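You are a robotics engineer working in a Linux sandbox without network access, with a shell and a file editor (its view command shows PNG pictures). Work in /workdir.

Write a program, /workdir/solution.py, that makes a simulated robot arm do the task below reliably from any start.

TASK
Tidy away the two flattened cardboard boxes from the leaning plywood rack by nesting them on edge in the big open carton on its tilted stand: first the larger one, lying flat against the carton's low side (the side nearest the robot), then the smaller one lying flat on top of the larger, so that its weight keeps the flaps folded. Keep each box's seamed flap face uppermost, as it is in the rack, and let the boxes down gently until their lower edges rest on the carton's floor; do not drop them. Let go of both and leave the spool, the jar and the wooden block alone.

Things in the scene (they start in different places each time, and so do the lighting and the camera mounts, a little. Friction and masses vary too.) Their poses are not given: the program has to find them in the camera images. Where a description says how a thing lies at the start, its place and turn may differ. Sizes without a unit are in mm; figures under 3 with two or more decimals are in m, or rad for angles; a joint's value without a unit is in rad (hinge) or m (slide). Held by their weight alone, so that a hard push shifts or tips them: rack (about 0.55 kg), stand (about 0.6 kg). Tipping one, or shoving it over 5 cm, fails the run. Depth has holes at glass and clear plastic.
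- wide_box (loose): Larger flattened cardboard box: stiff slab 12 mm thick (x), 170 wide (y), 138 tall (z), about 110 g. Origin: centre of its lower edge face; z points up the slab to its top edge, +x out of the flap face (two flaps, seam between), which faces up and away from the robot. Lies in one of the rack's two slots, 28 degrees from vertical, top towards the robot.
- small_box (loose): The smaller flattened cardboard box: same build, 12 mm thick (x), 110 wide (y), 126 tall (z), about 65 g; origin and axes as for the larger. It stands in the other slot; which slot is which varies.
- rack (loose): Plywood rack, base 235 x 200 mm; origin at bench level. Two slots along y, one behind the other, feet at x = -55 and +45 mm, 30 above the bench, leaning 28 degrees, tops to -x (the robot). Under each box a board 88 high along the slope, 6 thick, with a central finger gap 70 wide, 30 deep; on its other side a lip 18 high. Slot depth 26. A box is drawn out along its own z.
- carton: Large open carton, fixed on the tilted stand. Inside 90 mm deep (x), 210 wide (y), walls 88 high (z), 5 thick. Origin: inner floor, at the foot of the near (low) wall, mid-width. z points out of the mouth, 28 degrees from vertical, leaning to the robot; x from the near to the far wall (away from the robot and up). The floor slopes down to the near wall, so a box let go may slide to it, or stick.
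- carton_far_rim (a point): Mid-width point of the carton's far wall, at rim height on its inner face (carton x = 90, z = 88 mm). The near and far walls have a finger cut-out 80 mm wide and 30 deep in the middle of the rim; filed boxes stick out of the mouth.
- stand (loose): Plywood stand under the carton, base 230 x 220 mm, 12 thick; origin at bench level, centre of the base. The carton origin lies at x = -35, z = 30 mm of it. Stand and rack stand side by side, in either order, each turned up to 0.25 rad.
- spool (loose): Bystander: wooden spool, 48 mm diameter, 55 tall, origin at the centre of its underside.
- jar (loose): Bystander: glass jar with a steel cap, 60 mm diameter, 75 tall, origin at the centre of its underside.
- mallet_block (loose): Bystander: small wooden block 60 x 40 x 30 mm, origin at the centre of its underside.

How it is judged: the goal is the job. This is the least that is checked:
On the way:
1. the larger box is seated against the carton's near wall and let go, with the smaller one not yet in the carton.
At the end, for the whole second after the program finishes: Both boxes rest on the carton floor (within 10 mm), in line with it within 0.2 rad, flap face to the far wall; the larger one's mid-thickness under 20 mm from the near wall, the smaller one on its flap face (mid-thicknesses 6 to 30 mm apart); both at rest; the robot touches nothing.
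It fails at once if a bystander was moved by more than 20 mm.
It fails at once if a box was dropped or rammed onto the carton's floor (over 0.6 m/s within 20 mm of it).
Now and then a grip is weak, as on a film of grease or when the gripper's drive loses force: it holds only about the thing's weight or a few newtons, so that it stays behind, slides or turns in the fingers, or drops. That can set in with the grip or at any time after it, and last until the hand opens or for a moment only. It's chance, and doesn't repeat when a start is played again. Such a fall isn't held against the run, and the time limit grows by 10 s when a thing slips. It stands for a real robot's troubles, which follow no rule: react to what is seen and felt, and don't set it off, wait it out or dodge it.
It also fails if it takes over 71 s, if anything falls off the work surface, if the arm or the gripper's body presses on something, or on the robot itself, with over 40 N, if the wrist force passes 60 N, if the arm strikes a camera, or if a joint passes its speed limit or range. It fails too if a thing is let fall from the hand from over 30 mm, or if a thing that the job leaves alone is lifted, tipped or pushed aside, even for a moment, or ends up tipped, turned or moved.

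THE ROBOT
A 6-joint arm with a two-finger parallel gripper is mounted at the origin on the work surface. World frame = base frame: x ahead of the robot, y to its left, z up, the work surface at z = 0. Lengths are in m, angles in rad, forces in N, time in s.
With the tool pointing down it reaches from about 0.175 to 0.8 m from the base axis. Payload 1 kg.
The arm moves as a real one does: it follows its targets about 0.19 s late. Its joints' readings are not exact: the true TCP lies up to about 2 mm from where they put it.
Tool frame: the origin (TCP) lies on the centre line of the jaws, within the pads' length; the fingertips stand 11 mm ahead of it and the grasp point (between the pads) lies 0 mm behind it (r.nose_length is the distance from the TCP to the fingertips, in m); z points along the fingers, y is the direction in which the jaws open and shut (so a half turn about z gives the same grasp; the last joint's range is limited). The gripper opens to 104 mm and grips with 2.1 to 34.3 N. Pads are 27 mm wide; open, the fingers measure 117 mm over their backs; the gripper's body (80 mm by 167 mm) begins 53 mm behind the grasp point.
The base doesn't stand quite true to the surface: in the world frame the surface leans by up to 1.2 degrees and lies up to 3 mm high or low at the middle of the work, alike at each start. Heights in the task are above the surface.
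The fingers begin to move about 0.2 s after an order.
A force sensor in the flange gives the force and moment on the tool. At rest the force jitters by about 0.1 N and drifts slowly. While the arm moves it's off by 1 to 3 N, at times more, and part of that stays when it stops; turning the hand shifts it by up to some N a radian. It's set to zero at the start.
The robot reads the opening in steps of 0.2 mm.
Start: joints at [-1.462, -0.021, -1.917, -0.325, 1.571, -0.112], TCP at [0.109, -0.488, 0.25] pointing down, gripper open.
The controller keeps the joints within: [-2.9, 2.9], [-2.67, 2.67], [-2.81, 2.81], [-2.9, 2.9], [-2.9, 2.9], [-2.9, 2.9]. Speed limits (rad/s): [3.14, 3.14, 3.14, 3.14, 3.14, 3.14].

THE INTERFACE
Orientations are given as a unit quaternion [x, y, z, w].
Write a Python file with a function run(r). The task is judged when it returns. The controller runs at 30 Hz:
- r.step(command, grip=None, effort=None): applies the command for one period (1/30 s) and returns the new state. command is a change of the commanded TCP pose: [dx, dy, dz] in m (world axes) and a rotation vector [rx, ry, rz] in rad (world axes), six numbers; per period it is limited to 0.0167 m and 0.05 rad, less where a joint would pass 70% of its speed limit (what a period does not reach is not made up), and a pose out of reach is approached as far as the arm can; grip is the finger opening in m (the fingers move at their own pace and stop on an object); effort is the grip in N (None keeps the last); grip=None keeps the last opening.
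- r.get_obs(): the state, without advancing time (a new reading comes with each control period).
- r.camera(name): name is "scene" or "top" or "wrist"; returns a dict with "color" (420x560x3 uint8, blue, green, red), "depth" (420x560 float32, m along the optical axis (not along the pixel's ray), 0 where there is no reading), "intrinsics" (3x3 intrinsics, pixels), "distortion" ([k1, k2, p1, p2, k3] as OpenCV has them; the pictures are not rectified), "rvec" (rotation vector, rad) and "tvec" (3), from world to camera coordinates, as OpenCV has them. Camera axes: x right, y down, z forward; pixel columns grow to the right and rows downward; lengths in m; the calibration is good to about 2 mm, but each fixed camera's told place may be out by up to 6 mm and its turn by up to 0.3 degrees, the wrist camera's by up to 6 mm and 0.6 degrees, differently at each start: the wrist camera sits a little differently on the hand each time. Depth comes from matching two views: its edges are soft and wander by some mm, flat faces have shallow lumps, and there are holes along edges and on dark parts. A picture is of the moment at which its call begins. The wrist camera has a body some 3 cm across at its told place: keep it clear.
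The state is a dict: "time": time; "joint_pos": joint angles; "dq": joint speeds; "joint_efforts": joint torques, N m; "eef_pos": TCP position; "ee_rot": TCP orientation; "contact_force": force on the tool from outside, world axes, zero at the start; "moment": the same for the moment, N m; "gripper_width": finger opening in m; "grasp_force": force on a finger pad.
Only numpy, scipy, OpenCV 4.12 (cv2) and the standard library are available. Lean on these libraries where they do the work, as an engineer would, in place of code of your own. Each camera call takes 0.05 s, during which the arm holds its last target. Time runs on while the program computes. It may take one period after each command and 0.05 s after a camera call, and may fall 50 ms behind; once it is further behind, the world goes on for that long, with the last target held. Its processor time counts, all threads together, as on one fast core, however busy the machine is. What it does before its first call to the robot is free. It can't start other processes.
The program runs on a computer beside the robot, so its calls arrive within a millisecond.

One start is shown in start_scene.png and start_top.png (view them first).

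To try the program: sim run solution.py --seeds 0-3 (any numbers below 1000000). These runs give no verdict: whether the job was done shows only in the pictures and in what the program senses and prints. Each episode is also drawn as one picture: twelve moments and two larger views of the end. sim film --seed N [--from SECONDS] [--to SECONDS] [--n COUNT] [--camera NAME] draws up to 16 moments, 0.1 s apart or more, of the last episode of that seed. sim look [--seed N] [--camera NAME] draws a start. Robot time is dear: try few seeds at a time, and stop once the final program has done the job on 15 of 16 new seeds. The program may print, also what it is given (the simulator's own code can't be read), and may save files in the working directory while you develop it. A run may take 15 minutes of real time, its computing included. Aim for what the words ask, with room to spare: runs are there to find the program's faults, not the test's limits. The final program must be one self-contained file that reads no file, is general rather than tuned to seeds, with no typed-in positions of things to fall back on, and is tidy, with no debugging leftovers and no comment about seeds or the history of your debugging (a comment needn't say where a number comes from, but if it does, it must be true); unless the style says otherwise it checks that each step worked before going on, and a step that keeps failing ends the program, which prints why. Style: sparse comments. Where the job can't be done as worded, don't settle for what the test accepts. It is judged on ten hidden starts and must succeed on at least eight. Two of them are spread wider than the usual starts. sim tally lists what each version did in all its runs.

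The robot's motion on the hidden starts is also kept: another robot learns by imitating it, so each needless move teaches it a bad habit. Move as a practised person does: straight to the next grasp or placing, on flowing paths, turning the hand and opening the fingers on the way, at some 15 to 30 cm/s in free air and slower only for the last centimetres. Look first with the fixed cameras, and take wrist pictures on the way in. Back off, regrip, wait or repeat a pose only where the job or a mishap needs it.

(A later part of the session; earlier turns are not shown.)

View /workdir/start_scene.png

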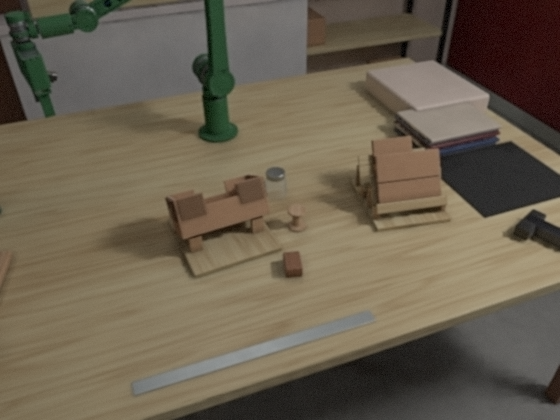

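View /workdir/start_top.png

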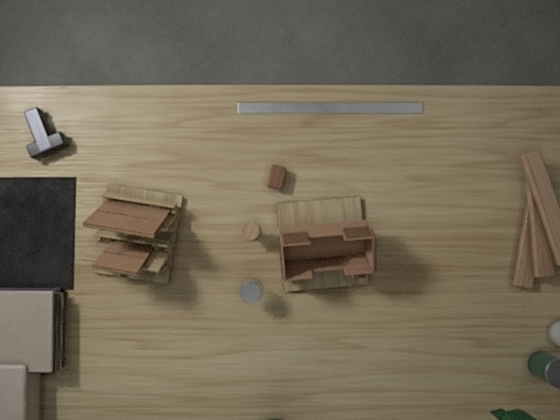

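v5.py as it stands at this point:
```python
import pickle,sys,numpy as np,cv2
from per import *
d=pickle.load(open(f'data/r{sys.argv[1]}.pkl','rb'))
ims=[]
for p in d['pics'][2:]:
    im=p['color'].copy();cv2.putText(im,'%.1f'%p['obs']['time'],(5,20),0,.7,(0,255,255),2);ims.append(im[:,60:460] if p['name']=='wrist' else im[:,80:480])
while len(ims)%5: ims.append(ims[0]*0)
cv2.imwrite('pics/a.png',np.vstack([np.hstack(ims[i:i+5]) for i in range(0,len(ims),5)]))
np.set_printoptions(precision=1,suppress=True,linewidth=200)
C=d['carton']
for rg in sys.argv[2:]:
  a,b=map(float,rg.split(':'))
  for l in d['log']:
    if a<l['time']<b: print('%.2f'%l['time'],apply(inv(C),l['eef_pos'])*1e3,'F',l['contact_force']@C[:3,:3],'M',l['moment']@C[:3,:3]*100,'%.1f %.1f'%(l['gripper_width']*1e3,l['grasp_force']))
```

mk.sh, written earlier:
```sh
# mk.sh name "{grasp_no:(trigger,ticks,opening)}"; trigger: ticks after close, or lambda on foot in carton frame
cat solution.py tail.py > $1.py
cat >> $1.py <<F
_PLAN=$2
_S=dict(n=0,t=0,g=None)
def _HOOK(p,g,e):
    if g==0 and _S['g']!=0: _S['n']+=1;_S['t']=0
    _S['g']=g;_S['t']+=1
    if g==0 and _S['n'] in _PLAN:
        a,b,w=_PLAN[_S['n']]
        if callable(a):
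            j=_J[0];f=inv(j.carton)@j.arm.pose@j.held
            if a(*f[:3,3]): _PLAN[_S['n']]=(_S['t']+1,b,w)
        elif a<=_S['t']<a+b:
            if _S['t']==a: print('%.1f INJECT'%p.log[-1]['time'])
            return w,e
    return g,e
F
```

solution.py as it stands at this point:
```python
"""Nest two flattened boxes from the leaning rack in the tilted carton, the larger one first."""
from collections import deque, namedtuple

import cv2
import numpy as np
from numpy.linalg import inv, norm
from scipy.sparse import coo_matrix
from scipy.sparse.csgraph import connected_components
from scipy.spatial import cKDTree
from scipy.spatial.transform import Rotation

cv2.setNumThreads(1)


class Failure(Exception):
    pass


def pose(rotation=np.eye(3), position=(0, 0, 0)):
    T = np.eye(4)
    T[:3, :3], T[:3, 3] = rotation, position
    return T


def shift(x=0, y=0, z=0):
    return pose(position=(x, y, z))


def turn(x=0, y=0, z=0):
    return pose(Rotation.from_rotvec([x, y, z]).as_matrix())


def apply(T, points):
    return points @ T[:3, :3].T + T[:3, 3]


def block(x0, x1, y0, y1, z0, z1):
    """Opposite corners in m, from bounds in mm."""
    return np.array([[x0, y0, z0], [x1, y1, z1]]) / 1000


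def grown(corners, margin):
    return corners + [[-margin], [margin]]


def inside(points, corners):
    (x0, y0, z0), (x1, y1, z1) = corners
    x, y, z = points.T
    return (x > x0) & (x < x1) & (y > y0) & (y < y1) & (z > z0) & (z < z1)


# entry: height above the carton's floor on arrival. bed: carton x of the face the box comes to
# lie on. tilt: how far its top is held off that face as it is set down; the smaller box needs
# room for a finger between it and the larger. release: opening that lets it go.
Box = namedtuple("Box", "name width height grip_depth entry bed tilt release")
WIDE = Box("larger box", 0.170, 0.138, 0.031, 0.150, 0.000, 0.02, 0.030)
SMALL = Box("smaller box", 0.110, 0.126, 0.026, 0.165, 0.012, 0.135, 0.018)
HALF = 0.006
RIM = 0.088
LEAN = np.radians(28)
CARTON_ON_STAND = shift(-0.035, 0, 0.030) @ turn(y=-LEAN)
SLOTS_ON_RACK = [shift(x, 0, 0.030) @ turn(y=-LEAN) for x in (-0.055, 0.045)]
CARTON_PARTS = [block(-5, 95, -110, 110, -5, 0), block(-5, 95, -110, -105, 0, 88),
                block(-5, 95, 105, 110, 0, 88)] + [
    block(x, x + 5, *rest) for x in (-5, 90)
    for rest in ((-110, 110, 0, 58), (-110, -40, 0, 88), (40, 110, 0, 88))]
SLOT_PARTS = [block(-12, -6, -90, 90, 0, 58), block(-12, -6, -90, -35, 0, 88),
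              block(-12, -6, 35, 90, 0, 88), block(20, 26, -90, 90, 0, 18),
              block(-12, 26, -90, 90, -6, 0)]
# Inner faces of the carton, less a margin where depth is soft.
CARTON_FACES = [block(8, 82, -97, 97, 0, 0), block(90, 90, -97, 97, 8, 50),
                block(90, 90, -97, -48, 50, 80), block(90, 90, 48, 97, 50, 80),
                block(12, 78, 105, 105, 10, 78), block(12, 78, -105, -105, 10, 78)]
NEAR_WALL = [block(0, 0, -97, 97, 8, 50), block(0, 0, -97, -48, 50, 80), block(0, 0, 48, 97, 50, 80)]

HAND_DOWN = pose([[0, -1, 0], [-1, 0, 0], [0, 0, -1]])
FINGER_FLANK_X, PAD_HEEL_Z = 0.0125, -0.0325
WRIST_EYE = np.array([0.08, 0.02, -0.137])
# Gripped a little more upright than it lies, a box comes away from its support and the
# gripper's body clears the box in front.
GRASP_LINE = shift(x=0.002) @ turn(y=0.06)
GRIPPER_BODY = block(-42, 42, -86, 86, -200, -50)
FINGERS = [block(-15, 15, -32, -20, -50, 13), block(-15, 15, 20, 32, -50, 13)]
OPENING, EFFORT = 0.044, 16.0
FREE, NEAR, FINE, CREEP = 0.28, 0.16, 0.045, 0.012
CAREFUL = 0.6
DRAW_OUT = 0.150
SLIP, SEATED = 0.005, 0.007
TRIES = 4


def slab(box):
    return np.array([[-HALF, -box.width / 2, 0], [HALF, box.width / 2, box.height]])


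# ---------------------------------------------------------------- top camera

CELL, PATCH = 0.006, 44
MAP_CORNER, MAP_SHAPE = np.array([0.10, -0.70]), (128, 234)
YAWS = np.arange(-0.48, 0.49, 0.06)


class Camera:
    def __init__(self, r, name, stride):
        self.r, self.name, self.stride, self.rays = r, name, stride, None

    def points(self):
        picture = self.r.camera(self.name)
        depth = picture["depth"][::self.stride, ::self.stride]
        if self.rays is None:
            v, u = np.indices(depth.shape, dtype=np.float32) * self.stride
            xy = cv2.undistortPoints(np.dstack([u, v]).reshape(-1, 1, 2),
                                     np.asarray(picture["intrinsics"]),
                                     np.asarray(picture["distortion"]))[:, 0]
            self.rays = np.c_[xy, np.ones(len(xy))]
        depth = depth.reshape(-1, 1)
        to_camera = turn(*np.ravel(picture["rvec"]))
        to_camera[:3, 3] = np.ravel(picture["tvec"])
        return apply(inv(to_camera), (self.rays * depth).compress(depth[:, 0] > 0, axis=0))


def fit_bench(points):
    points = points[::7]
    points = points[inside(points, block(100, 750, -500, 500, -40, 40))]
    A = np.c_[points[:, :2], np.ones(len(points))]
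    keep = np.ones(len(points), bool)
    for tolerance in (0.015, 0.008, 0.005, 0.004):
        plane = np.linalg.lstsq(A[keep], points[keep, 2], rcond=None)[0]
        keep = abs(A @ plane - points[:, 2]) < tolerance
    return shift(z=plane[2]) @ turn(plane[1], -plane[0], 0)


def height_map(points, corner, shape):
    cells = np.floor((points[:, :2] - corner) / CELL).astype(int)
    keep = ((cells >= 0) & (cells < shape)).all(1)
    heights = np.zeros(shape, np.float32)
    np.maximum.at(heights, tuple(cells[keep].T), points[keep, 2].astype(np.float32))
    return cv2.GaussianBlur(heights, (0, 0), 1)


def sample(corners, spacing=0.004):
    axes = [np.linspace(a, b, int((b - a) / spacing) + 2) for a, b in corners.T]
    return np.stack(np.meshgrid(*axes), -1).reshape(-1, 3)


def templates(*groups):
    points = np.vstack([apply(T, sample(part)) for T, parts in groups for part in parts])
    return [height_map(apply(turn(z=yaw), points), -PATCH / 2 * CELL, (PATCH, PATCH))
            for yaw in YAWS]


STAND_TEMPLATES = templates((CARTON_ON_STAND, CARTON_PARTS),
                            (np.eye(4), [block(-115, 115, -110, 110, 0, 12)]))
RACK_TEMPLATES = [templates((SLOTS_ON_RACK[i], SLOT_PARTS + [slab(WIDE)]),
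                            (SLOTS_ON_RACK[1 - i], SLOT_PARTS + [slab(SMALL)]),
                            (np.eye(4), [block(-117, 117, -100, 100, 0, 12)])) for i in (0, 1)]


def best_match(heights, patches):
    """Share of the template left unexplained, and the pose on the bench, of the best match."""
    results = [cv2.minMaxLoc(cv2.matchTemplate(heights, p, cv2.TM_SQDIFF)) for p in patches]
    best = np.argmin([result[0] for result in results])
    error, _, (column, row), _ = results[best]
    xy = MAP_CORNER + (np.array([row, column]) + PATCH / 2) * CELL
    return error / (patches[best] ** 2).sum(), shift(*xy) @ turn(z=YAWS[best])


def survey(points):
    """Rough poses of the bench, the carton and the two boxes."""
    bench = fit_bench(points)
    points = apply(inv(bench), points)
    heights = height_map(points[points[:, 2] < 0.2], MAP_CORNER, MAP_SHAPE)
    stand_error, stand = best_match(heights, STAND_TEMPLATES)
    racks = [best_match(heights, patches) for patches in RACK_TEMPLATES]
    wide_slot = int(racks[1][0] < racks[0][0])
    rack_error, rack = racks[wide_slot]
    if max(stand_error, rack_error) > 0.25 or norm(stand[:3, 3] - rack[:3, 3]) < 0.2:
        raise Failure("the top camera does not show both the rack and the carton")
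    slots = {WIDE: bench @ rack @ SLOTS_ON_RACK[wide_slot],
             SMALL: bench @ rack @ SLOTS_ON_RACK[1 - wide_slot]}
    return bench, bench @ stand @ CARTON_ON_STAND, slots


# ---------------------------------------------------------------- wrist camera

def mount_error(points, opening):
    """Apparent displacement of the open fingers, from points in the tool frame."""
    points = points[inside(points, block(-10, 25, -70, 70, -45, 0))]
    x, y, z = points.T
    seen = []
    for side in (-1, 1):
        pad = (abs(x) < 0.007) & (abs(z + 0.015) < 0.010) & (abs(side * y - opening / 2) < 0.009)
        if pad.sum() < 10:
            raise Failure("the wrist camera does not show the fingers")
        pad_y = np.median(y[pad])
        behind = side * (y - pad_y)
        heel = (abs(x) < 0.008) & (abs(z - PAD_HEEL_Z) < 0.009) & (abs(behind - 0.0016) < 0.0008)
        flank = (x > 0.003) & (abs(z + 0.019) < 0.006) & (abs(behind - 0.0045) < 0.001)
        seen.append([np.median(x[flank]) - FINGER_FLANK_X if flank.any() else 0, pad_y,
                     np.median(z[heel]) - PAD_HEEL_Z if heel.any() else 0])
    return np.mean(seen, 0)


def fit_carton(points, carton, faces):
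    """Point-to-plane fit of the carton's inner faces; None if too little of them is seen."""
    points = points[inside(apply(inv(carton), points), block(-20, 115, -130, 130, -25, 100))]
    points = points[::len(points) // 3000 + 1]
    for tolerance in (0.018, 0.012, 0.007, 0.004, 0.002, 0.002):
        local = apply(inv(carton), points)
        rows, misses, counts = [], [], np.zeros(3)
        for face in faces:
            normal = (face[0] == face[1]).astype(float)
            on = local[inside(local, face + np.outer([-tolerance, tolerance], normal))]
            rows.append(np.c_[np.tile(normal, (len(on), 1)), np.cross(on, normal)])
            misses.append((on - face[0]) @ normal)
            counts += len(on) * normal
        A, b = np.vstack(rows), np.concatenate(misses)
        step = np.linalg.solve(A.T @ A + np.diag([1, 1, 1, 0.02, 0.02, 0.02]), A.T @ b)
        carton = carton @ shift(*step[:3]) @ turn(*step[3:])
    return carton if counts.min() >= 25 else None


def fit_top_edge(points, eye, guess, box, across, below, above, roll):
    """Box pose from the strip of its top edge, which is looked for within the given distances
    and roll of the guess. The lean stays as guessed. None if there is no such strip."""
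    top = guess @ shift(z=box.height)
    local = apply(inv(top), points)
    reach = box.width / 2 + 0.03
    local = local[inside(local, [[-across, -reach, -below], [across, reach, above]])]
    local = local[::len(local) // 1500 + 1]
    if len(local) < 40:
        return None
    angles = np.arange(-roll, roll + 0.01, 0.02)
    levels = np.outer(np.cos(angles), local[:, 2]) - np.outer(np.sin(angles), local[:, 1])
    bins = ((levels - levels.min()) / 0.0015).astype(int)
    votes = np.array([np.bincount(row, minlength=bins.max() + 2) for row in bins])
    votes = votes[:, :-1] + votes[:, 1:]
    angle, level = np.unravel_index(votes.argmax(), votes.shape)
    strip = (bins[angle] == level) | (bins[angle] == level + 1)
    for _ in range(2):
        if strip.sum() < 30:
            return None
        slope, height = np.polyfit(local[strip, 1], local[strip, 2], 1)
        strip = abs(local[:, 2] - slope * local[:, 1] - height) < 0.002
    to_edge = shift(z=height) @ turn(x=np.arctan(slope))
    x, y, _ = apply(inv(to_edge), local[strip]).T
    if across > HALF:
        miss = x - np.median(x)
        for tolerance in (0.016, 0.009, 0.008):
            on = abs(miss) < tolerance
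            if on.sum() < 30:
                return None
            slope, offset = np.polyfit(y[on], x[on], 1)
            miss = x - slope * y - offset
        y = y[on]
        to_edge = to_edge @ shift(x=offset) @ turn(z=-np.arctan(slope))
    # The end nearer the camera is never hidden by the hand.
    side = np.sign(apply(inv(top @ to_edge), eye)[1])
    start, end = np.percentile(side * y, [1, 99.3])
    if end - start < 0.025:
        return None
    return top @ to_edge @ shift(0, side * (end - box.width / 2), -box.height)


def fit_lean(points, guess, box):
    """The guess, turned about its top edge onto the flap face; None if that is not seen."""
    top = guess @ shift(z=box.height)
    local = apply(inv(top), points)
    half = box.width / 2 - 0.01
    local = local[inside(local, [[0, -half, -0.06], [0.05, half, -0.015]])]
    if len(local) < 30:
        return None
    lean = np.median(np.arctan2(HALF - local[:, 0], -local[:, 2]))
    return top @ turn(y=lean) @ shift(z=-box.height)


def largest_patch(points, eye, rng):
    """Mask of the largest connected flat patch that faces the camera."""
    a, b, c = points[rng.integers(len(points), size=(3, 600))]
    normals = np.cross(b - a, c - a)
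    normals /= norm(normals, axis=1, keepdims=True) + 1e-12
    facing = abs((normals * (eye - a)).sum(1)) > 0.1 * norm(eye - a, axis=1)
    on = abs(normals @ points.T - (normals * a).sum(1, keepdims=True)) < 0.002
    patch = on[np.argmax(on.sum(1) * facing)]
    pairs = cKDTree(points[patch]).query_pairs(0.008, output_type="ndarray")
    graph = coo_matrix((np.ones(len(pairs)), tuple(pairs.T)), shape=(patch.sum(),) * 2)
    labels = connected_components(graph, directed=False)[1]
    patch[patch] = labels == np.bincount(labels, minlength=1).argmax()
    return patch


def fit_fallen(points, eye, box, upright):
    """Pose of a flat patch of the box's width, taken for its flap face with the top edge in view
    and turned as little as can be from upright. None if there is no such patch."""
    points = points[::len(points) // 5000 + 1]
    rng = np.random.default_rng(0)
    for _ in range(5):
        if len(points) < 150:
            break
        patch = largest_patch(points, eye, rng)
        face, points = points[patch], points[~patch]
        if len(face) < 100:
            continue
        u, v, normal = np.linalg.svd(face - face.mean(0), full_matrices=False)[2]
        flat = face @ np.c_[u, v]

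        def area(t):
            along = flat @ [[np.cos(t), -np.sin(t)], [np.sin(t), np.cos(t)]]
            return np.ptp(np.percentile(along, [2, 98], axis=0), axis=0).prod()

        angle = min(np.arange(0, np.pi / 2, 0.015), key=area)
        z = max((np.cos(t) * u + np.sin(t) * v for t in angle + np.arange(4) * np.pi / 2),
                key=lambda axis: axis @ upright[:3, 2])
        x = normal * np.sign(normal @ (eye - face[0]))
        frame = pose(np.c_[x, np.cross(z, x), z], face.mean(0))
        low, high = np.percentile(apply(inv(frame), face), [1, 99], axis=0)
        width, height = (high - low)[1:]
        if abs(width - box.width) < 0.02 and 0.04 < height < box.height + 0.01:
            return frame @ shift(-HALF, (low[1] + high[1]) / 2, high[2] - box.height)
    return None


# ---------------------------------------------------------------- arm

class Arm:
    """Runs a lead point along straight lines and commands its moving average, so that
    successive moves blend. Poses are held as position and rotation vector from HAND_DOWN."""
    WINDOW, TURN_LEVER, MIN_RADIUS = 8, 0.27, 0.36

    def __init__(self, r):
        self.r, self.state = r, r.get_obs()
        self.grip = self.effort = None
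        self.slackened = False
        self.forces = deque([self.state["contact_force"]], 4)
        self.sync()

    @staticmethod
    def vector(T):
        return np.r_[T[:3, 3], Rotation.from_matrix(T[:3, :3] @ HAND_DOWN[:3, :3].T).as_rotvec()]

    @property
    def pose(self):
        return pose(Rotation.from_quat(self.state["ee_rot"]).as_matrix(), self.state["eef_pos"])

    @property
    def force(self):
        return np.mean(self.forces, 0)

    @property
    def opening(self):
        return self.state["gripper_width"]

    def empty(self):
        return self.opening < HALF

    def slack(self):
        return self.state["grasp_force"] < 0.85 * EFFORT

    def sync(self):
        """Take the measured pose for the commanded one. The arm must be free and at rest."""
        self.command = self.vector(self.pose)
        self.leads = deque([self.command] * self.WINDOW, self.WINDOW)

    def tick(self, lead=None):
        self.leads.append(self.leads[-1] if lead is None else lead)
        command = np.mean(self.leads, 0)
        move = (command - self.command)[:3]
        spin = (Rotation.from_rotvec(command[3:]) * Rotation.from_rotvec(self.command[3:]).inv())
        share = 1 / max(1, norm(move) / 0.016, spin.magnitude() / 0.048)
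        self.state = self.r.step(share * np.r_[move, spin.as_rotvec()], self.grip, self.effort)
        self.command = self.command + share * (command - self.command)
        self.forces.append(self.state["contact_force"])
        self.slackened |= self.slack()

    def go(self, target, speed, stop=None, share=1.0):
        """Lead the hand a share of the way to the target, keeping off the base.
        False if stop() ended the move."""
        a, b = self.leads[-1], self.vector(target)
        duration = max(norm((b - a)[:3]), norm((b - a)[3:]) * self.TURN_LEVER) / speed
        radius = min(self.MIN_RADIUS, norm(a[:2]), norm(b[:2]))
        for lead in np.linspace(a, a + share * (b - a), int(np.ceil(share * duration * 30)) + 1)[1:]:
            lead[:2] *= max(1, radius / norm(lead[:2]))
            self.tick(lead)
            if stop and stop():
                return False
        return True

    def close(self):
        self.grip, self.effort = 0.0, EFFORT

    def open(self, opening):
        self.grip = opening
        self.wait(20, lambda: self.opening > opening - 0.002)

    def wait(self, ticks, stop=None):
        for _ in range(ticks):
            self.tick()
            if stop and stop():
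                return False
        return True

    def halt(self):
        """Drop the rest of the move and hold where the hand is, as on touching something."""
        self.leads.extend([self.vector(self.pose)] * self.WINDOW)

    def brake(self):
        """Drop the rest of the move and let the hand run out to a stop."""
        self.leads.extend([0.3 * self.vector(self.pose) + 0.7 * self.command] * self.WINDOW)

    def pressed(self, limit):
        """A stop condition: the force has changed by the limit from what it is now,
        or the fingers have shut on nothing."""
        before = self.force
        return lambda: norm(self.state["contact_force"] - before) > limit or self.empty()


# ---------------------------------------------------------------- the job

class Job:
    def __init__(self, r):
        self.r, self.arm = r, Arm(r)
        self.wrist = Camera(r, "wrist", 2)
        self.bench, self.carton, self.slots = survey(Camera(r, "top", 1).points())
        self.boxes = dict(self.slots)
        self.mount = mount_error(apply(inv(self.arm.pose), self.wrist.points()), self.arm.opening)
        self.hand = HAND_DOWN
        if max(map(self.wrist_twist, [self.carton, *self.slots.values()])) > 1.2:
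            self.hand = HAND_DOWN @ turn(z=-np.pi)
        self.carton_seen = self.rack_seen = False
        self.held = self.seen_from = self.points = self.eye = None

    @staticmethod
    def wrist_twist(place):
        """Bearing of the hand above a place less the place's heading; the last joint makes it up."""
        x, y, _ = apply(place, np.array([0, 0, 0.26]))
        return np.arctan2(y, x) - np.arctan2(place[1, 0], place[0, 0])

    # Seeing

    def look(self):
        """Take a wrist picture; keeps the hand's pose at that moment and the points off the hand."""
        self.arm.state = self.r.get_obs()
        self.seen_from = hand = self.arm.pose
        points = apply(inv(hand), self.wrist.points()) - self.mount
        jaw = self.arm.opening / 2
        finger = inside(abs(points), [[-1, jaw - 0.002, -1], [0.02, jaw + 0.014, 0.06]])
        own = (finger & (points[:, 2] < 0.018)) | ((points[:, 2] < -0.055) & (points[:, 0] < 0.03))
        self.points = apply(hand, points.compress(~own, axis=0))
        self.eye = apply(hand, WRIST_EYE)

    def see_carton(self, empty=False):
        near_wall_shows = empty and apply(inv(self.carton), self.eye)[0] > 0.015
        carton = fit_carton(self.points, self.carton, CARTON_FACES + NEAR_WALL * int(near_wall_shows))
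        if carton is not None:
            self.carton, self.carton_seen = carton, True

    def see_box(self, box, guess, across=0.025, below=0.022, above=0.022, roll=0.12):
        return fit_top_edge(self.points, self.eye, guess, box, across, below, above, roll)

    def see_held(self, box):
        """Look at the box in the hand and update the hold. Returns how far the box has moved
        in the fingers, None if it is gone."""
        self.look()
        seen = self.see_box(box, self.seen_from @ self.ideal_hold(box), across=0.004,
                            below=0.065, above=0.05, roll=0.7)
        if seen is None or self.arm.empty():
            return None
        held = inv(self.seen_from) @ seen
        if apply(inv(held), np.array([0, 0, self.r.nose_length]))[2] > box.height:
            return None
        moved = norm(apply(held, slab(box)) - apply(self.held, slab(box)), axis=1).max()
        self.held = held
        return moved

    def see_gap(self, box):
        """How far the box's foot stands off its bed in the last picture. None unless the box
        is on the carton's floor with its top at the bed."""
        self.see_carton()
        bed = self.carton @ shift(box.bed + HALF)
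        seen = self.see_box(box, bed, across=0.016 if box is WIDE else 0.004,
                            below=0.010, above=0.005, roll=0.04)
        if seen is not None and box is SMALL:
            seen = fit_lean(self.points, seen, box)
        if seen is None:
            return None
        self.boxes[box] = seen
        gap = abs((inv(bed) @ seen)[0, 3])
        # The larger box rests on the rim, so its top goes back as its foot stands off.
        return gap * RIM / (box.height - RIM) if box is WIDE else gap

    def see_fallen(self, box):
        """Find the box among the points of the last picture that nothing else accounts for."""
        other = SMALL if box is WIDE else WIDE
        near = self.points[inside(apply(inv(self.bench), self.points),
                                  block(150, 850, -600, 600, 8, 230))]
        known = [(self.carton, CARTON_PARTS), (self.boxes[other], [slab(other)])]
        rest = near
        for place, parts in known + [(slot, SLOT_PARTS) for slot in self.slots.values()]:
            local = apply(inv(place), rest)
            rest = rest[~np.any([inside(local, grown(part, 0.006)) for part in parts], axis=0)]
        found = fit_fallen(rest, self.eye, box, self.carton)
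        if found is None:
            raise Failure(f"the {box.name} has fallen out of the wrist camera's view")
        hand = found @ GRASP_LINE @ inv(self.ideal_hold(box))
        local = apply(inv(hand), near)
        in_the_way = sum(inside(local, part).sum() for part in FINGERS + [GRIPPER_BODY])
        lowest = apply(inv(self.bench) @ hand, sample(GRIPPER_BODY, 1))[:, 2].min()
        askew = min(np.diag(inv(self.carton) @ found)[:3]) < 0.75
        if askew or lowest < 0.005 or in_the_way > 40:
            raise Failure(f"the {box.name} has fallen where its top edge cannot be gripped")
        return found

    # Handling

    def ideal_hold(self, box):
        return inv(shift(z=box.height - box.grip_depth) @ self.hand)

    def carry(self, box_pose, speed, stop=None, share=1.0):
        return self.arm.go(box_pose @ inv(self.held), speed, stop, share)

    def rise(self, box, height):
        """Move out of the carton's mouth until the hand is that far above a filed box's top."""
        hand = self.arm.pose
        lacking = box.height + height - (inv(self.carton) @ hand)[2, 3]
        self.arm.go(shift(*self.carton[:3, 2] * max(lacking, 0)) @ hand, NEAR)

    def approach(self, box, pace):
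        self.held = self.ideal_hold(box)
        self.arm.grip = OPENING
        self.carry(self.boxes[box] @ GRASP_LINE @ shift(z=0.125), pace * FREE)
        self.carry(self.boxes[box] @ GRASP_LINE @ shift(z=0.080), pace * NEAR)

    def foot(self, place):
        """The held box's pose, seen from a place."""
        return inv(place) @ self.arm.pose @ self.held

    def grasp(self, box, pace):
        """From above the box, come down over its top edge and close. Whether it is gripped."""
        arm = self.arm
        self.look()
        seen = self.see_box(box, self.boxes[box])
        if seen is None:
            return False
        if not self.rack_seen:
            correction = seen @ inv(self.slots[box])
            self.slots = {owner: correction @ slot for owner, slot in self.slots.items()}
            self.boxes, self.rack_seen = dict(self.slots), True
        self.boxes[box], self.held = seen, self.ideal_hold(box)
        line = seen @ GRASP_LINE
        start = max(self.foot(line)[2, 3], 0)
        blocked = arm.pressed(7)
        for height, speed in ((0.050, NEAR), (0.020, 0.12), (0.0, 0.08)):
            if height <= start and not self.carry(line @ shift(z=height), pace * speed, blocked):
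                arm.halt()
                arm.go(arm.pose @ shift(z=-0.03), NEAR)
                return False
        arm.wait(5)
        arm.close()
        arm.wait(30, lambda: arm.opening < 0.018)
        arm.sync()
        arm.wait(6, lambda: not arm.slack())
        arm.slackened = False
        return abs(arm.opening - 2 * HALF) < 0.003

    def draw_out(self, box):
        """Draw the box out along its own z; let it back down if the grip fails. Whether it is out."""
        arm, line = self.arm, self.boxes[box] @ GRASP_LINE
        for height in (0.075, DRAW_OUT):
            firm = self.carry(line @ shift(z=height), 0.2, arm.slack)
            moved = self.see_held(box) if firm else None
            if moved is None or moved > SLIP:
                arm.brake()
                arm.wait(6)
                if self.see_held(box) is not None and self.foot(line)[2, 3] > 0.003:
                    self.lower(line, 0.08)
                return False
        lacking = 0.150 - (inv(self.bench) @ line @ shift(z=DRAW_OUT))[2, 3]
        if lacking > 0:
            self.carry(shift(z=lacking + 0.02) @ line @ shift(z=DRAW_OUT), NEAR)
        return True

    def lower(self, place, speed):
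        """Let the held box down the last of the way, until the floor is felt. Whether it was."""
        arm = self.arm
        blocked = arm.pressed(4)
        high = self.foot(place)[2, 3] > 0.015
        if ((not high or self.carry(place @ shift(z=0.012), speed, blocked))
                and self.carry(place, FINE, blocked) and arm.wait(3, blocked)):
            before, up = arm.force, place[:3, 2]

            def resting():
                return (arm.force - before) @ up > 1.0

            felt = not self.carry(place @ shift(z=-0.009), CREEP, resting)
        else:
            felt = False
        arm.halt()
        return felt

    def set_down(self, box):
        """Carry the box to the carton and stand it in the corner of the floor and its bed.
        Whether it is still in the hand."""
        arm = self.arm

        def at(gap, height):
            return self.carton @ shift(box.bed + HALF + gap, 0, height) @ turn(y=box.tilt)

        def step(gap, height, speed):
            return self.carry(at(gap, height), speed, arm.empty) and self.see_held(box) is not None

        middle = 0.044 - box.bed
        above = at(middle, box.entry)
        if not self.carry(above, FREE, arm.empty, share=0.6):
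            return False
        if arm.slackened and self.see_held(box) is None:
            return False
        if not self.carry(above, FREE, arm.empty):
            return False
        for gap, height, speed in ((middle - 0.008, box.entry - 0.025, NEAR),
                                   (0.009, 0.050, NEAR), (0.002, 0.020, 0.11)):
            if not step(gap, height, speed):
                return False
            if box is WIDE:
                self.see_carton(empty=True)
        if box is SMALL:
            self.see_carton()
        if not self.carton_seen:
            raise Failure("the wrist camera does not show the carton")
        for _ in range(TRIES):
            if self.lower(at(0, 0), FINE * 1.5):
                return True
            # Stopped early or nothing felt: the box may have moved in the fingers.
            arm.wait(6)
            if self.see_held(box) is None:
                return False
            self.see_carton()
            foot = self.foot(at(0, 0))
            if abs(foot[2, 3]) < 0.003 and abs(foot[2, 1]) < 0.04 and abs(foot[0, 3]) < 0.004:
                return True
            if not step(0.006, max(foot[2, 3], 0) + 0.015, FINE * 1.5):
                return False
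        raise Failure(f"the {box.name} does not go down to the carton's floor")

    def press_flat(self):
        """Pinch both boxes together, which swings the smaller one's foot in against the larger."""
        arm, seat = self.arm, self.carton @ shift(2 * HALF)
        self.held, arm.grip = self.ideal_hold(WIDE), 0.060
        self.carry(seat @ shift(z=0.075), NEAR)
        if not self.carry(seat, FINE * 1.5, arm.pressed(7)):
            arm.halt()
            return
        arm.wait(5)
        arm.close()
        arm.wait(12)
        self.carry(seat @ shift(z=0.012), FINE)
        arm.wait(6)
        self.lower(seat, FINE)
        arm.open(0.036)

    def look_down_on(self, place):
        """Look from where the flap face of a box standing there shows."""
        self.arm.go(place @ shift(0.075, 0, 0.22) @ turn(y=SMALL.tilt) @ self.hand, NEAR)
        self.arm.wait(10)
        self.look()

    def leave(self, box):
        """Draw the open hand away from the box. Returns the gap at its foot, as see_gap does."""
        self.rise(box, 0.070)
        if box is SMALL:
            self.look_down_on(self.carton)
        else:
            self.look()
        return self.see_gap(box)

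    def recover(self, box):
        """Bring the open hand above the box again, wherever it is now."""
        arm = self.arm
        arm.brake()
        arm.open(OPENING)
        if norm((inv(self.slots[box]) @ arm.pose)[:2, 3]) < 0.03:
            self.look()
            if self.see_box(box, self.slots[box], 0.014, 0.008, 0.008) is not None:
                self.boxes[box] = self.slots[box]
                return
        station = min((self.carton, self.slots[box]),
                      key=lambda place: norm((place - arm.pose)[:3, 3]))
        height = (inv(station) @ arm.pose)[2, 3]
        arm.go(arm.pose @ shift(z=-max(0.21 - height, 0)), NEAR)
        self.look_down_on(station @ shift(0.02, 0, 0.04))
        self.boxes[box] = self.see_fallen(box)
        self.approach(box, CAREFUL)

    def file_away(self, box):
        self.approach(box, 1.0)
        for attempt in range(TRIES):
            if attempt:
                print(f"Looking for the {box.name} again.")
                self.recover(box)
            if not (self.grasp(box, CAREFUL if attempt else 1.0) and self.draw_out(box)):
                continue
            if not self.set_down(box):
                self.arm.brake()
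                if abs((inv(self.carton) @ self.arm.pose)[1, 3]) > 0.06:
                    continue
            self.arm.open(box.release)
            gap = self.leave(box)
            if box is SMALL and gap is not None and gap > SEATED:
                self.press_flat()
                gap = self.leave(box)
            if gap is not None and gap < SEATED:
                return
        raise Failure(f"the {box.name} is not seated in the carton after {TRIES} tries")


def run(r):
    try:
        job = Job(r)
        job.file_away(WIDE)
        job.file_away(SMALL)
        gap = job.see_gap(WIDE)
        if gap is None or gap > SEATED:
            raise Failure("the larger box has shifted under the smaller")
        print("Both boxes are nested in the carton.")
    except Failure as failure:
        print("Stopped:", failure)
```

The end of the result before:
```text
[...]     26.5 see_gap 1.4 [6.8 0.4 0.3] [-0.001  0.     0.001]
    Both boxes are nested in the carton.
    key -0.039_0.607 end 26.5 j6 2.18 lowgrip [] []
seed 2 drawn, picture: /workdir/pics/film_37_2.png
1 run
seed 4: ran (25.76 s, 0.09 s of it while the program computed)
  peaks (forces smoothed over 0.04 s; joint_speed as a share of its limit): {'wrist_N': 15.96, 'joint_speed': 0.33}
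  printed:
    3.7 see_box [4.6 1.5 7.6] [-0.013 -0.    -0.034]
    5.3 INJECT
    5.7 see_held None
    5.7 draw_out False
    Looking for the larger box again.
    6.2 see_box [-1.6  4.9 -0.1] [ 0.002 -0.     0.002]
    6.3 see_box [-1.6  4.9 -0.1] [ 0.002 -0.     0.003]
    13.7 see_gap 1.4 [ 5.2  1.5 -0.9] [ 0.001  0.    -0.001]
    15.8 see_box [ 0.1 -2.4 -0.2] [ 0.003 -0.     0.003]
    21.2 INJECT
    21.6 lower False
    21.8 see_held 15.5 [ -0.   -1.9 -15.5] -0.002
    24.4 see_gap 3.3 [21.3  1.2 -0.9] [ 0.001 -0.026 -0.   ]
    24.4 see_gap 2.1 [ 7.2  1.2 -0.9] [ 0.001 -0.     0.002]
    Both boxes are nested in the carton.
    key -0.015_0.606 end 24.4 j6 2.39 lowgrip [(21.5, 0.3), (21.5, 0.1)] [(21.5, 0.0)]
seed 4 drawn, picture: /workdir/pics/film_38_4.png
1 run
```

```bash
cd /workdir; python3 - <<'E'
s=open('solution.py').read()
def rep(a,b):
    global s
    assert s.count(a)==1,a
    s=s.replace(a,b)
def between(a,b,new):
    global s
    i=s.index(a);j=s.index(b,i);s=s[:i]+new+s[j:]
between("    def see_carton(","    def see_box(",'''    def see_carton(self, empty=False):
        faces = CARTON_FACES
        if empty and apply(inv(self.carton), self.eye)[0] > 0.015:
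            faces = faces + NEAR_WALL
        carton = fit_carton(self.points, self.carton, faces)
        if carton is None:
            return
        stand = inv(self.bench) @ carton @ inv(CARTON_ON_STAND)
        if norm(stand[:2, 2]) < 0.045 and abs(stand[2, 3]) < 0.02:
            self.carton, self.carton_seen = carton, True

''')
between("    def see_held(","    def see_gap(",'''    def see_hold(self, box):
        """Take a picture of the box between the pads. Its pose in the hand, or None."""
        self.look()
        seen = self.see_box(box, self.seen_from @ self.ideal_hold(box), across=0.004,
                            below=0.065, above=0.05, roll=0.7)
        if seen is None:
            return None
        held = inv(self.seen_from) @ seen
        fingertips = apply(inv(held), np.array([0, 0, self.r.nose_length]))
        return held if fingertips[2] < box.height else None

    def check_hold(self, box):
        """Update the hold. Returns how far the box has moved in the fingers, None if it is gone."""
        held = self.see_hold(box)
        if held is None:
            self.arm.brake()
            if self.arm.wait(8, self.arm.empty):
                held = self.see_hold(box)
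        if self.arm.empty():
            return None
        if held is None:
            return 0.0
        moved = norm(apply(held, slab(box)) - apply(self.held, slab(box)), axis=1).max()
        if moved > SLIP:
            print(f"The {box.name} has slipped by {moved * 1000:.0f} mm.")
        self.held = held
        return moved

''')
s=s.replace("self.see_held(","self.check_hold(")
rep("self.lower(at(0, 0), FINE * 1.5)","self.lower(at(-0.001, 0), FINE * 1.5)")
rep("(128, 234)","(140, 234)")
rep('''        print("Both boxes are nested in the carton.")''','''        print("Both boxes are nested in the carton.")''')
rep('''            if gap is not None and gap < SEATED:
''','''            if gap is not None and gap < SEATED:
                print(f"The {box.name} is seated, its foot about {gap * 1000:.0f} mm off its bed.")
''')
rep('''        for lead in np.linspace(a, a + share * (b - a), int(np.ceil(share * duration * 30)) + 1)[1:]:''','''        ticks = int(np.ceil(share * duration * 30))
        for lead in np.linspace(a, a + share * (b - a), ticks + 1)[1:]:''')
rep('''NEAR_WALL = [block(0, 0, -97, 97, 8, 50), block(0, 0, -97, -48, 50, 80), block(''','''NEAR_WALL = [block(0, 0, -97, 97, 8, 50), block(0, 0, -97, -48, 50, 80),
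             block(''')
rep('''"""Draw the box out along its own z; let it back down if the grip fails. Whether it is out."""''','''"""Draw the box out along its z; let it back down if the grip fails. Whether it is out."""''')
rep('''Bearing of the hand above a place less the place's heading; the last joint makes it up.''','''Bearing of the hand above a place less the place's heading: the last joint's share.''')
rep('''Take a wrist picture; keeps the hand's pose at that moment and the points off the hand.''','''Take a wrist picture; keep the hand's pose and the points that are not of the hand.''')
rep('''        self.hand = HAND_DOWN
''','''        # Take the half-turned grasp where the other would bring the last joint near its limit.
        self.hand = HAND_DOWN
''')
open('solution.py','w').write(s)
E
awk 'length>100' solution.py
cat > v9.py <<'E'
import pickle,glob
import solution as S, numpy as np
from solution import *
np.set_printoptions(precision=3,suppress=True)
bm=S.best_match;E=[]
def f(h,p):
    v=bm(h,p);E.append(v[0]);return v
S.best_match=f;T=[]
for fn in sorted(glob.glob('data/r*')):
    d=pickle.load(open(fn,'rb'));p=[p for p in d['pics'] if p['name']=='top'][0]
    class R: camera=lambda s,n:p
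    b,c,sl=survey(Camera(R(),'top',1).points());st=inv(b)@d['carton']@inv(CARTON_ON_STAND);T.append([norm(st[:2,2]),abs(st[2,3]),*abs((inv(c)@d['carton'])[:3,3])])
E=np.array(E).reshape(-1,3);print(E[:,0].max(),E[:,1:].min(1).max(),E[:,1:].max(1).min(),np.max(T,0))
E
python3 v9.py; sim run solution.py --seeds 1000-1007
```

```text
            return self.carry(at(gap, height), speed, arm.empty) and self.check_hold(box) is not None
0.058086406 0.04118142 0.08208491 [0.014 0.007 0.01  0.009 0.008]
seed 1000: ran (19.73 s, 0.22 s of it while the program computed)
  peaks (forces smoothed over 0.04 s; joint_speed as a share of its limit): {'wrist_N': 8.76, 'joint_speed': 0.31}
  printed:
    The larger box is seated, its foot about 0 mm off its bed.
    The smaller box is seated, its foot about 2 mm off its bed.
    Both boxes are nested in the carton.
seed 1001: ran (20.37 s, 0.31 s of it while the program computed)
  peaks (forces smoothed over 0.04 s; joint_speed as a share of its limit): {'wrist_N': 8.17, 'joint_speed': 0.31}
  printed:
    The larger box is seated, its foot about 2 mm off its bed.
    The smaller box is seated, its foot about 2 mm off its bed.
    Both boxes are nested in the carton.
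seed 1002: ran (20.15 s, 0.25 s of it while the program computed)
  peaks (forces smoothed over 0.04 s; joint_speed as a share of its limit): {'wrist_N': 9.43, 'joint_speed': 0.25}
  printed:
    The larger box is seated, its foot about 1 mm off its bed.
    The smaller box is seated, its foot about 1 mm off its bed.
    Both boxes are nested in the carton.
seed 1003: ran (21.16 s, 0.26 s of it while the program computed)
  peaks (forces smoothed over 0.04 s; joint_speed as a share of its limit): {'wrist_N': 8.45, 'joint_speed': 0.33}
  printed:
    The larger box is seated, its foot about 1 mm off its bed.
    The smaller box is seated, its foot about 2 mm off its bed.
    Both boxes are nested in the carton.
seed 1004: ran (20.54 s, 0.07 s of it while the program computed)
  peaks (forces smoothed over 0.04 s; joint_speed as a share of its limit): {'wrist_N': 11.48, 'joint_speed': 0.38}
  printed:
    The larger box is seated, its foot about 1 mm off its bed.
    The smaller box is seated, its foot about 1 mm off its bed.
    Both boxes are nested in the carton.
seed 1005: ran (21.27 s, 0.17 s of it while the program computed)
  peaks (forces smoothed over 0.04 s; joint_speed as a share of its limit): {'wrist_N': 9.22, 'joint_speed': 0.42}
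  printed:
    The larger box is seated, its foot about 1 mm off its bed.
    The smaller box is seated, its foot about 2 mm off its bed.
    Both boxes are nested in the carton.
seed 1006: ran (20.07 s, 0.2 s of it while the program computed)
  peaks (forces smoothed over 0.04 s; joint_speed as a share of its limit): {'wrist_N': 8.57, 'joint_speed': 0.29}
  printed:
    The larger box is seated, its foot about 1 mm off its bed.
    The smaller box is seated, its foot about 1 mm off its bed.
    Both boxes are nested in the carton.
seed 1007: ran (20.17 s, 0.17 s of it while the program computed)
  peaks (forces smoothed over 0.04 s; joint_speed as a share of its limit): {'wrist_N': 8.91, 'joint_speed': 0.27}
  printed:
    The larger box is seated, its foot about 1 mm off its bed.
    The smaller box is seated, its foot about 6 mm off its bed.
    Both boxes are nested in the carton.
seed 1000 drawn, picture: /workdir/pics/film_46_1000.png
seed 1001 drawn, picture: /workdir/pics/film_46_1001.png
seed 1002 drawn, picture: /workdir/pics/film_46_1002.png
seed 1003 drawn, picture: /workdir/pics/film_46_1003.png
seed 1004 drawn, picture: /workdir/pics/film_46_1004.png
seed 1005 drawn, picture: /workdir/pics/film_46_1005.png
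seed 1006 drawn, picture: /workdir/pics/film_46_1006.png
seed 1007 drawn, picture: /workdir/pics/film_46_1007.png
8 run
```

```bash
cd /workdir; sed -i 's/see_held/check_hold/g' tail.py; sh mk.sh dev "{}"; sim run dev.py --seeds 1007 | tee out.txt; python3 v5.py $(grep -o 'key [^ ]*' out.txt | cut -c5-) 16.3:17.7 | cut -c1-110; python3 - <<'E'
import cv2,numpy as np
cv2.imwrite('/workdir/pics/b.png',np.hstack([cv2.resize(cv2.imread(f'/workdir/pics/film_46_{k}.png')[740:1030,200:400],None,fx=3,fy=3,interpolation=cv2.INTER_CUBIC) for k in(1007,1002,1003)]))
E
```

View /workdir/pics/b.png

```text
seed 1007: ran (20.12 s, 0.07 s of it while the program computed)
  peaks (forces smoothed over 0.04 s; joint_speed as a share of its limit): {'wrist_N': 7.73, 'joint_speed': 0.27}
  printed:
    2.1 see_box [-0.2 11.6  6.4] [-0.018 -0.    -0.042]
    9.1 see_gap 0.5 [ 5.7  0.6 -1.6] [-0.001  0.     0.003]
    The larger box is seated, its foot about 1 mm off its bed.
    11.1 see_box [-0.2 -2.3  0.2] [ 0.    -0.     0.004]
    18.8 see_gap 4.3 [22.3 -0.4 -1. ] [ 0.003 -0.034 -0.   ]
    The smaller box is seated, its foot about 4 mm off its bed.
    18.8 see_gap 3.0 [ 7.7  0.7 -1.5] [-0.002 -0.    -0.006]
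    Both boxes are nested in the carton.
    key -0.007_0.585 end 18.8 j6 2.09 lowgrip [(13.4, 13.8), (13.4, 13.1)] [(17.2, 12.8)]
seed 1007 drawn, picture: /workdir/pics/film_47_1007.png
1 run
16.31 [ 39.    3.8 142.8] F [-0.3  0.7 -0.1] M [ 1.2 21.6  1.6] 11.8 12.8
16.34 [ 38.2   3.7 139.8] F [-0.8  0.4 -0.5] M [ 1.7 24.7  0.8] 11.8 12.8
16.38 [ 37.8   3.8 137.2] F [-1.3  0.2 -0.5] M [-0.8 21.4 -0.3] 11.8 12.8
16.41 [ 37.3   3.8 134.7] F [-0.5  1.1  0.2] M [-0.4 18.1  4.2] 11.8 12.8
16.44 [ 36.8   3.7 132. ] F [-0.5  1.  -0.2] M [ 0.8 21.7  2. ] 11.8 12.8
16.48 [ 36.1   3.6 129.3] F [-0.9  0.8 -0.3] M [-1.2 22.1  1.9] 11.8 12.8
16.51 [ 35.5   3.6 126.5] F [-0.7  0.9 -0.3] M [-0.  21.6  2.2] 11.8 12.8
16.54 [ 34.8   3.5 123.9] F [-1.2  1.2 -1.7] M [ 1.8 24.5  2.3] 11.8 12.8
16.57 [ 34.3   3.5 121.3] F [-0.7  1.  -1.4] M [ 1.6 22.6  2.1] 11.8 12.8
16.61 [ 33.8   3.4 118.9] F [-0.5  1.6 -0.7] M [-1.  20.7  4.1] 11.8 12.8
16.64 [ 33.3   3.4 116.7] F [-1.   0.3 -1.1] M [-0.8 21.4  1.4] 11.8 12.8
16.68 [ 32.8   3.4 114.6] F [-0.8  0.8 -1.1] M [-0.1 22.1  1.2] 11.8 12.8
16.71 [ 32.3   3.3 112.6] F [-0.3  0.5 -0.9] M [-1.  19.9  4.2] 11.8 12.8
16.74 [ 31.9   3.2 110.7] F [-0.7  0.3 -0.8] M [ 0.9 19.3  2.4] 11.8 12.8
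16.77 [ 31.7   3.1 109.1] F [-0.7  0.9 -0.3] M [0.3 9.3 1.9] 11.8 12.8
16.81 [ 31.4   3.  107.6] F [-0.2  0.8 -0.5] M [0.5 4.7 5.7] 11.8 12.8
16.84 [ 31.1   3.  106.1] F [ 0.3  1.1 -0.3] M [2.4 1.1 8.2] 11.8 12.8
16.88 [ 31.1   3.  104.9] F [ 0.1  1.1 -0.4] M [ 2.6 -1.4  6.3] 11.8 12.8
16.91 [ 31.    3.  103.8] F [ 0.5  1.  -0.7] M [3.9 0.6 6.8] 11.8 12.8
16.94 [ 31.    3.  102.8] F [ 0.5  1.  -0.9] M [4.6 1.3 6.8] 11.8 12.8
16.98 [ 31.    3.  101.9] F [ 0.4  1.2 -0.8] M [3.9 0.1 7.7] 11.8 12.8
17.01 [ 30.9   2.9 101.1] F [ 0.8  1.1 -0.4] M [ 1.2 -0.5  9.8] 11.8 12.8
17.04 [ 30.9   2.8 100.4] F [-0.1  0.8 -0.3] M [ 3.6 -1.   5.9] 11.8 12.8
17.07 [30.9  2.8 99.9] F [ 0.4  0.3 -0.5] M [ 3.7 -1.7  3.8] 11.8 12.8
17.11 [30.9  2.9 99.4] F [-0.1  0.4 -0.3] M [ 2.8 -1.5  3.8] 11.8 12.8
17.14 [30.8  3.  99. ] F [ 0.3  0.3 -0.2] M [ 2.5 -2.9  3.9] 11.8 12.8
17.18 [30.9  3.  98.6] F [-0.1 -0.5  0.9] M [-4.3  3.2  4. ] 11.8 12.8
17.21 [30.9  3.1 98.3] F [ 0.2 -0.2  1.4] M [-3.2  6.8  4.3] 11.8 12.8
17.24 [30.8  3.2 97.9] F [0.6 0.2 1.3] M [-3.1  4.7  6.4] 11.8 12.8
17.27 [30.7  3.3 97.5] F [0.7 0.7 1. ] M [-0.6  2.1  6.9] 11.8 12.8
17.31 [30.7  3.3 97.4] F [-0.1  0.5  0.8] M [-1.2  2.8  6.3] 11.8 12.8
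17.34 [30.8  3.3 97.3] F [0.  0.5 0.9] M [-4.1  6.4  6.4] 11.8 12.8
17.38 [30.8  3.3 97.3] F [-0.1  0.4  0.8] M [-3.5  6.4  6.7] 11.8 12.8
17.41 [30.8  3.3 97.4] F [-0.2  0.5  0.9] M [-3.4  8.7  6.2] 11.8 12.8
17.44 [30.1  4.  97.2] F [-0.9  0.8 -0.2] M [10.9 28.5  3.6] 14.4 0.1
17.48 [30.2  4.1 97.3] F [-0.4  1.3 -0. ] M [ 6.5 22.9  1.8] 16.3 0.1
17.51 [30.2  3.9 97.2] F [-0.2  0.6 -0.6] M [ 3.4 22.   2.8] 17.1 0.1
17.54 [30.3  4.  97.3] F [-0.4  1.2 -0.5] M [ 1.9 22.   2.8] 17.6 0.1
17.57 [30.3  3.8 97.3] F [-0.3  0.5 -0.3] M [ 1.  19.3  2.4] 17.8 0.1
17.61 [30.2  3.7 97.3] F [-0.6  1.1 -0.7] M [ 2.6 20.2  1.3] 17.9 0.1
17.64 [30.4  3.5 97.7] F [-0.3  0.9 -1.1] M [ 1.  21.7  3. ] 17.9 0.1
17.68 [30.7  3.4 98.7] F [-0.   0.6 -1. ] M [ 1.7 20.4  1.3] 17.9 0.1
```

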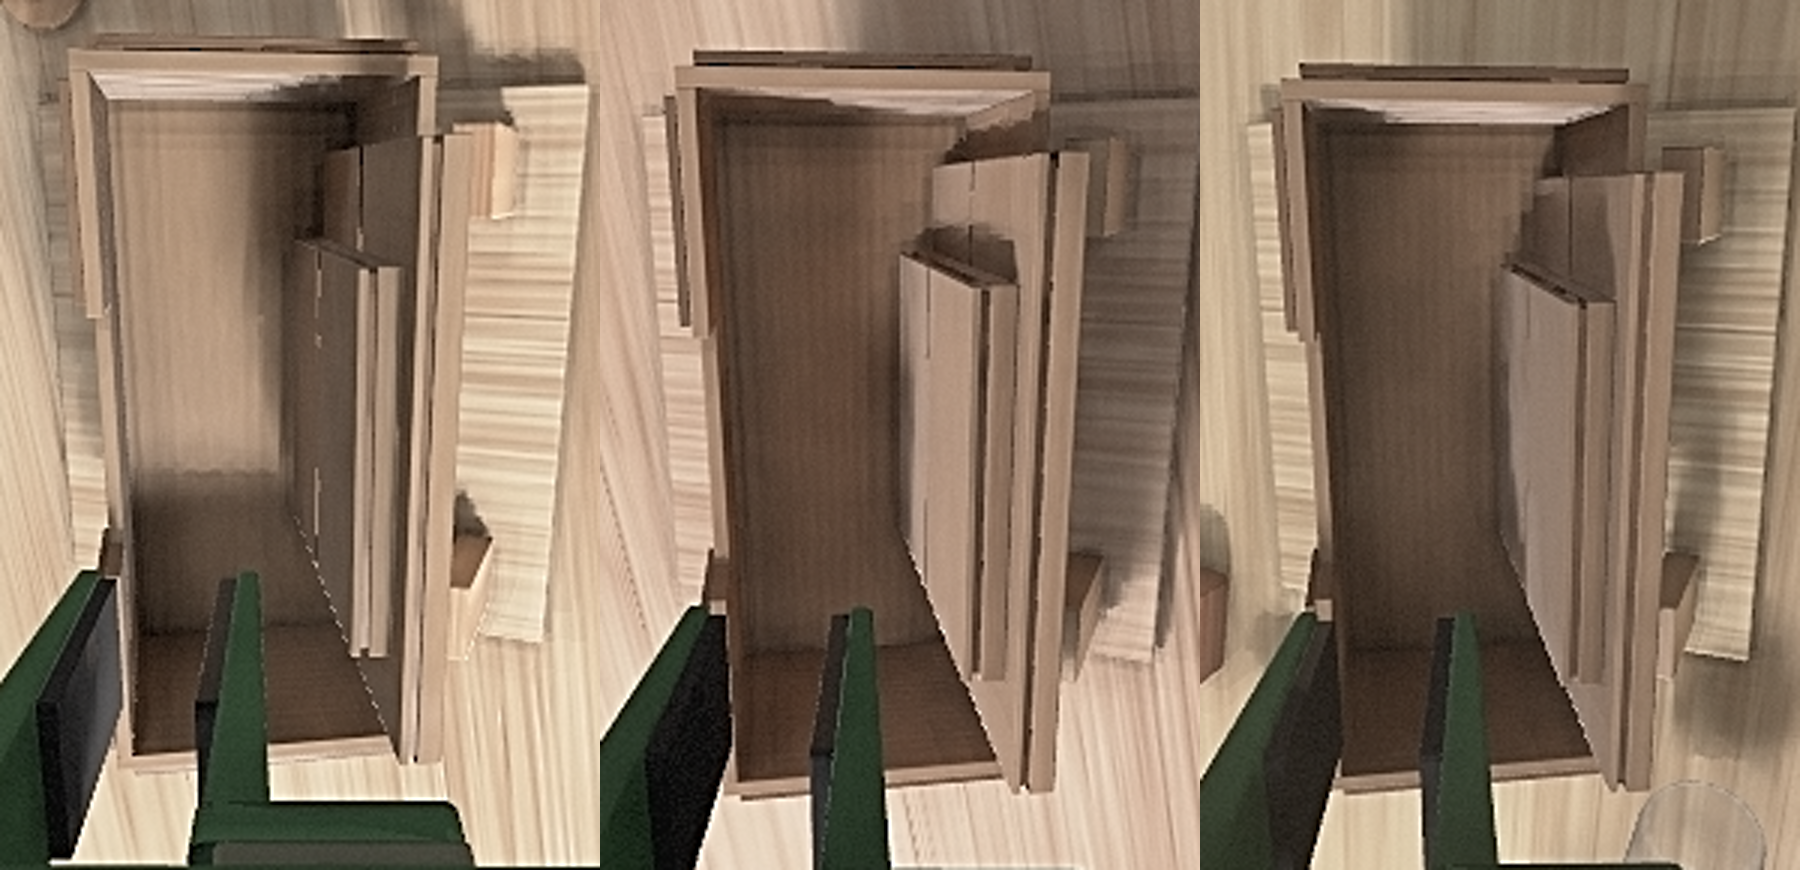

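```bash
cd /workdir; python3 - <<'E'
s=open('solution.py').read()
def rep(a,b):
    global s
    assert s.count(a)==1,a
    s=s.replace(a,b)
def between(a,b,new):
    global s
    i=s.index(a);j=s.index(b,i);s=s[:i]+new+s[j:]
between("def fit_lean","def largest_patch",'''def fit_lean(points, guess, box):
    """The guess, leaned onto the flap face below its top edge; None if that face is not seen."""
    top = guess @ shift(z=box.height)
    local = apply(inv(top), points)
    half = box.width / 2 - 0.01
    x, _, z = local[inside(local, [[0, -half, -0.095], [0.05, half, -0.015]])].T
    if len(x) < 30:
        return None
    slope, offset = np.median((x - HALF) / z), HALF
    for _ in range(2):
        on = abs(x - slope * z - offset) < 0.003
        if on.sum() < 30:
            return None
        slope, offset = np.polyfit(z[on], x[on], 1)
    return top @ shift(offset - HALF) @ turn(y=np.arctan(slope)) @ shift(z=-box.height)


''')
rep('''            return self.carry(at(gap, height), speed, arm.empty) and self.check_hold(box) is not None''','''            return (self.carry(at(gap, height), speed, arm.empty)
                    and self.check_hold(box) is not None)''')
open('solution.py','w').write(s)
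E
cat > v10.py <<'E'
import pickle,glob
from solution import *
cam=Camera(None,'wrist',2)
for f in sorted(glob.glob('data/r*')):
    d=pickle.load(open(f,'rb'));C=d['carton'];out=[]
    for p in d['pics'][3:]:
        o=p['obs'];H=pose(Rotation.from_quat(o['ee_rot']).as_matrix(),o['eef_pos']);h=apply(inv(C),H[:3,3])
        if p['name']!='wrist' or abs(h[1])>.01 or abs(h[0]-.075)>.01 or o['gripper_width']<.016: continue
        class R:
            get_obs=lambda s:o
            camera=lambda s,n:p
        j=Job.__new__(Job);j.r=R();j.arm=Arm(j.r);cam.r=j.r;j.wrist=cam;j.mount=p['job']['mount'];j.bench=p['job']['bench'];j.carton=C;j.boxes={}
        j.look();out+=[None if g is None else round(g*1e3,1) for g in(j.see_gap(SMALL),j.see_gap(WIDE))]
    print(f[6:19],*out)
E
python3 v10.py
```

```text
-0.002_0.601. 2.3 2.0
-0.007_0.585. 2.1 3.0
-0.015_0.606. 1.4 2.1
-0.025_0.605. 2.1 1.4
-0.029_0.602. 0.6 0.8
-0.039_0.605. 19.5 0.0 1.6 1.1
-0.039_0.607. 0.9 1.4
-0.155_-0.239 1.6 1.8
-0.155_-0.277 1.3 1.5
-0.160_-0.262 1.0 1.6
-0.165_-0.279
-0.168_-0.283 1.4 0.4
-0.176_-0.245 0.7 1.6
-0.177_-0.269
-0.182_-0.261 0.5 1.5
-0.187_-0.236
-0.189_-0.277 2.1 1.2
-0.194_-0.262 1.2 2.1
-0.196_-0.250 1.4 1.0
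-0.202_-0.293 0.6 2.2
-0.204_-0.262 1.5 1.7
```

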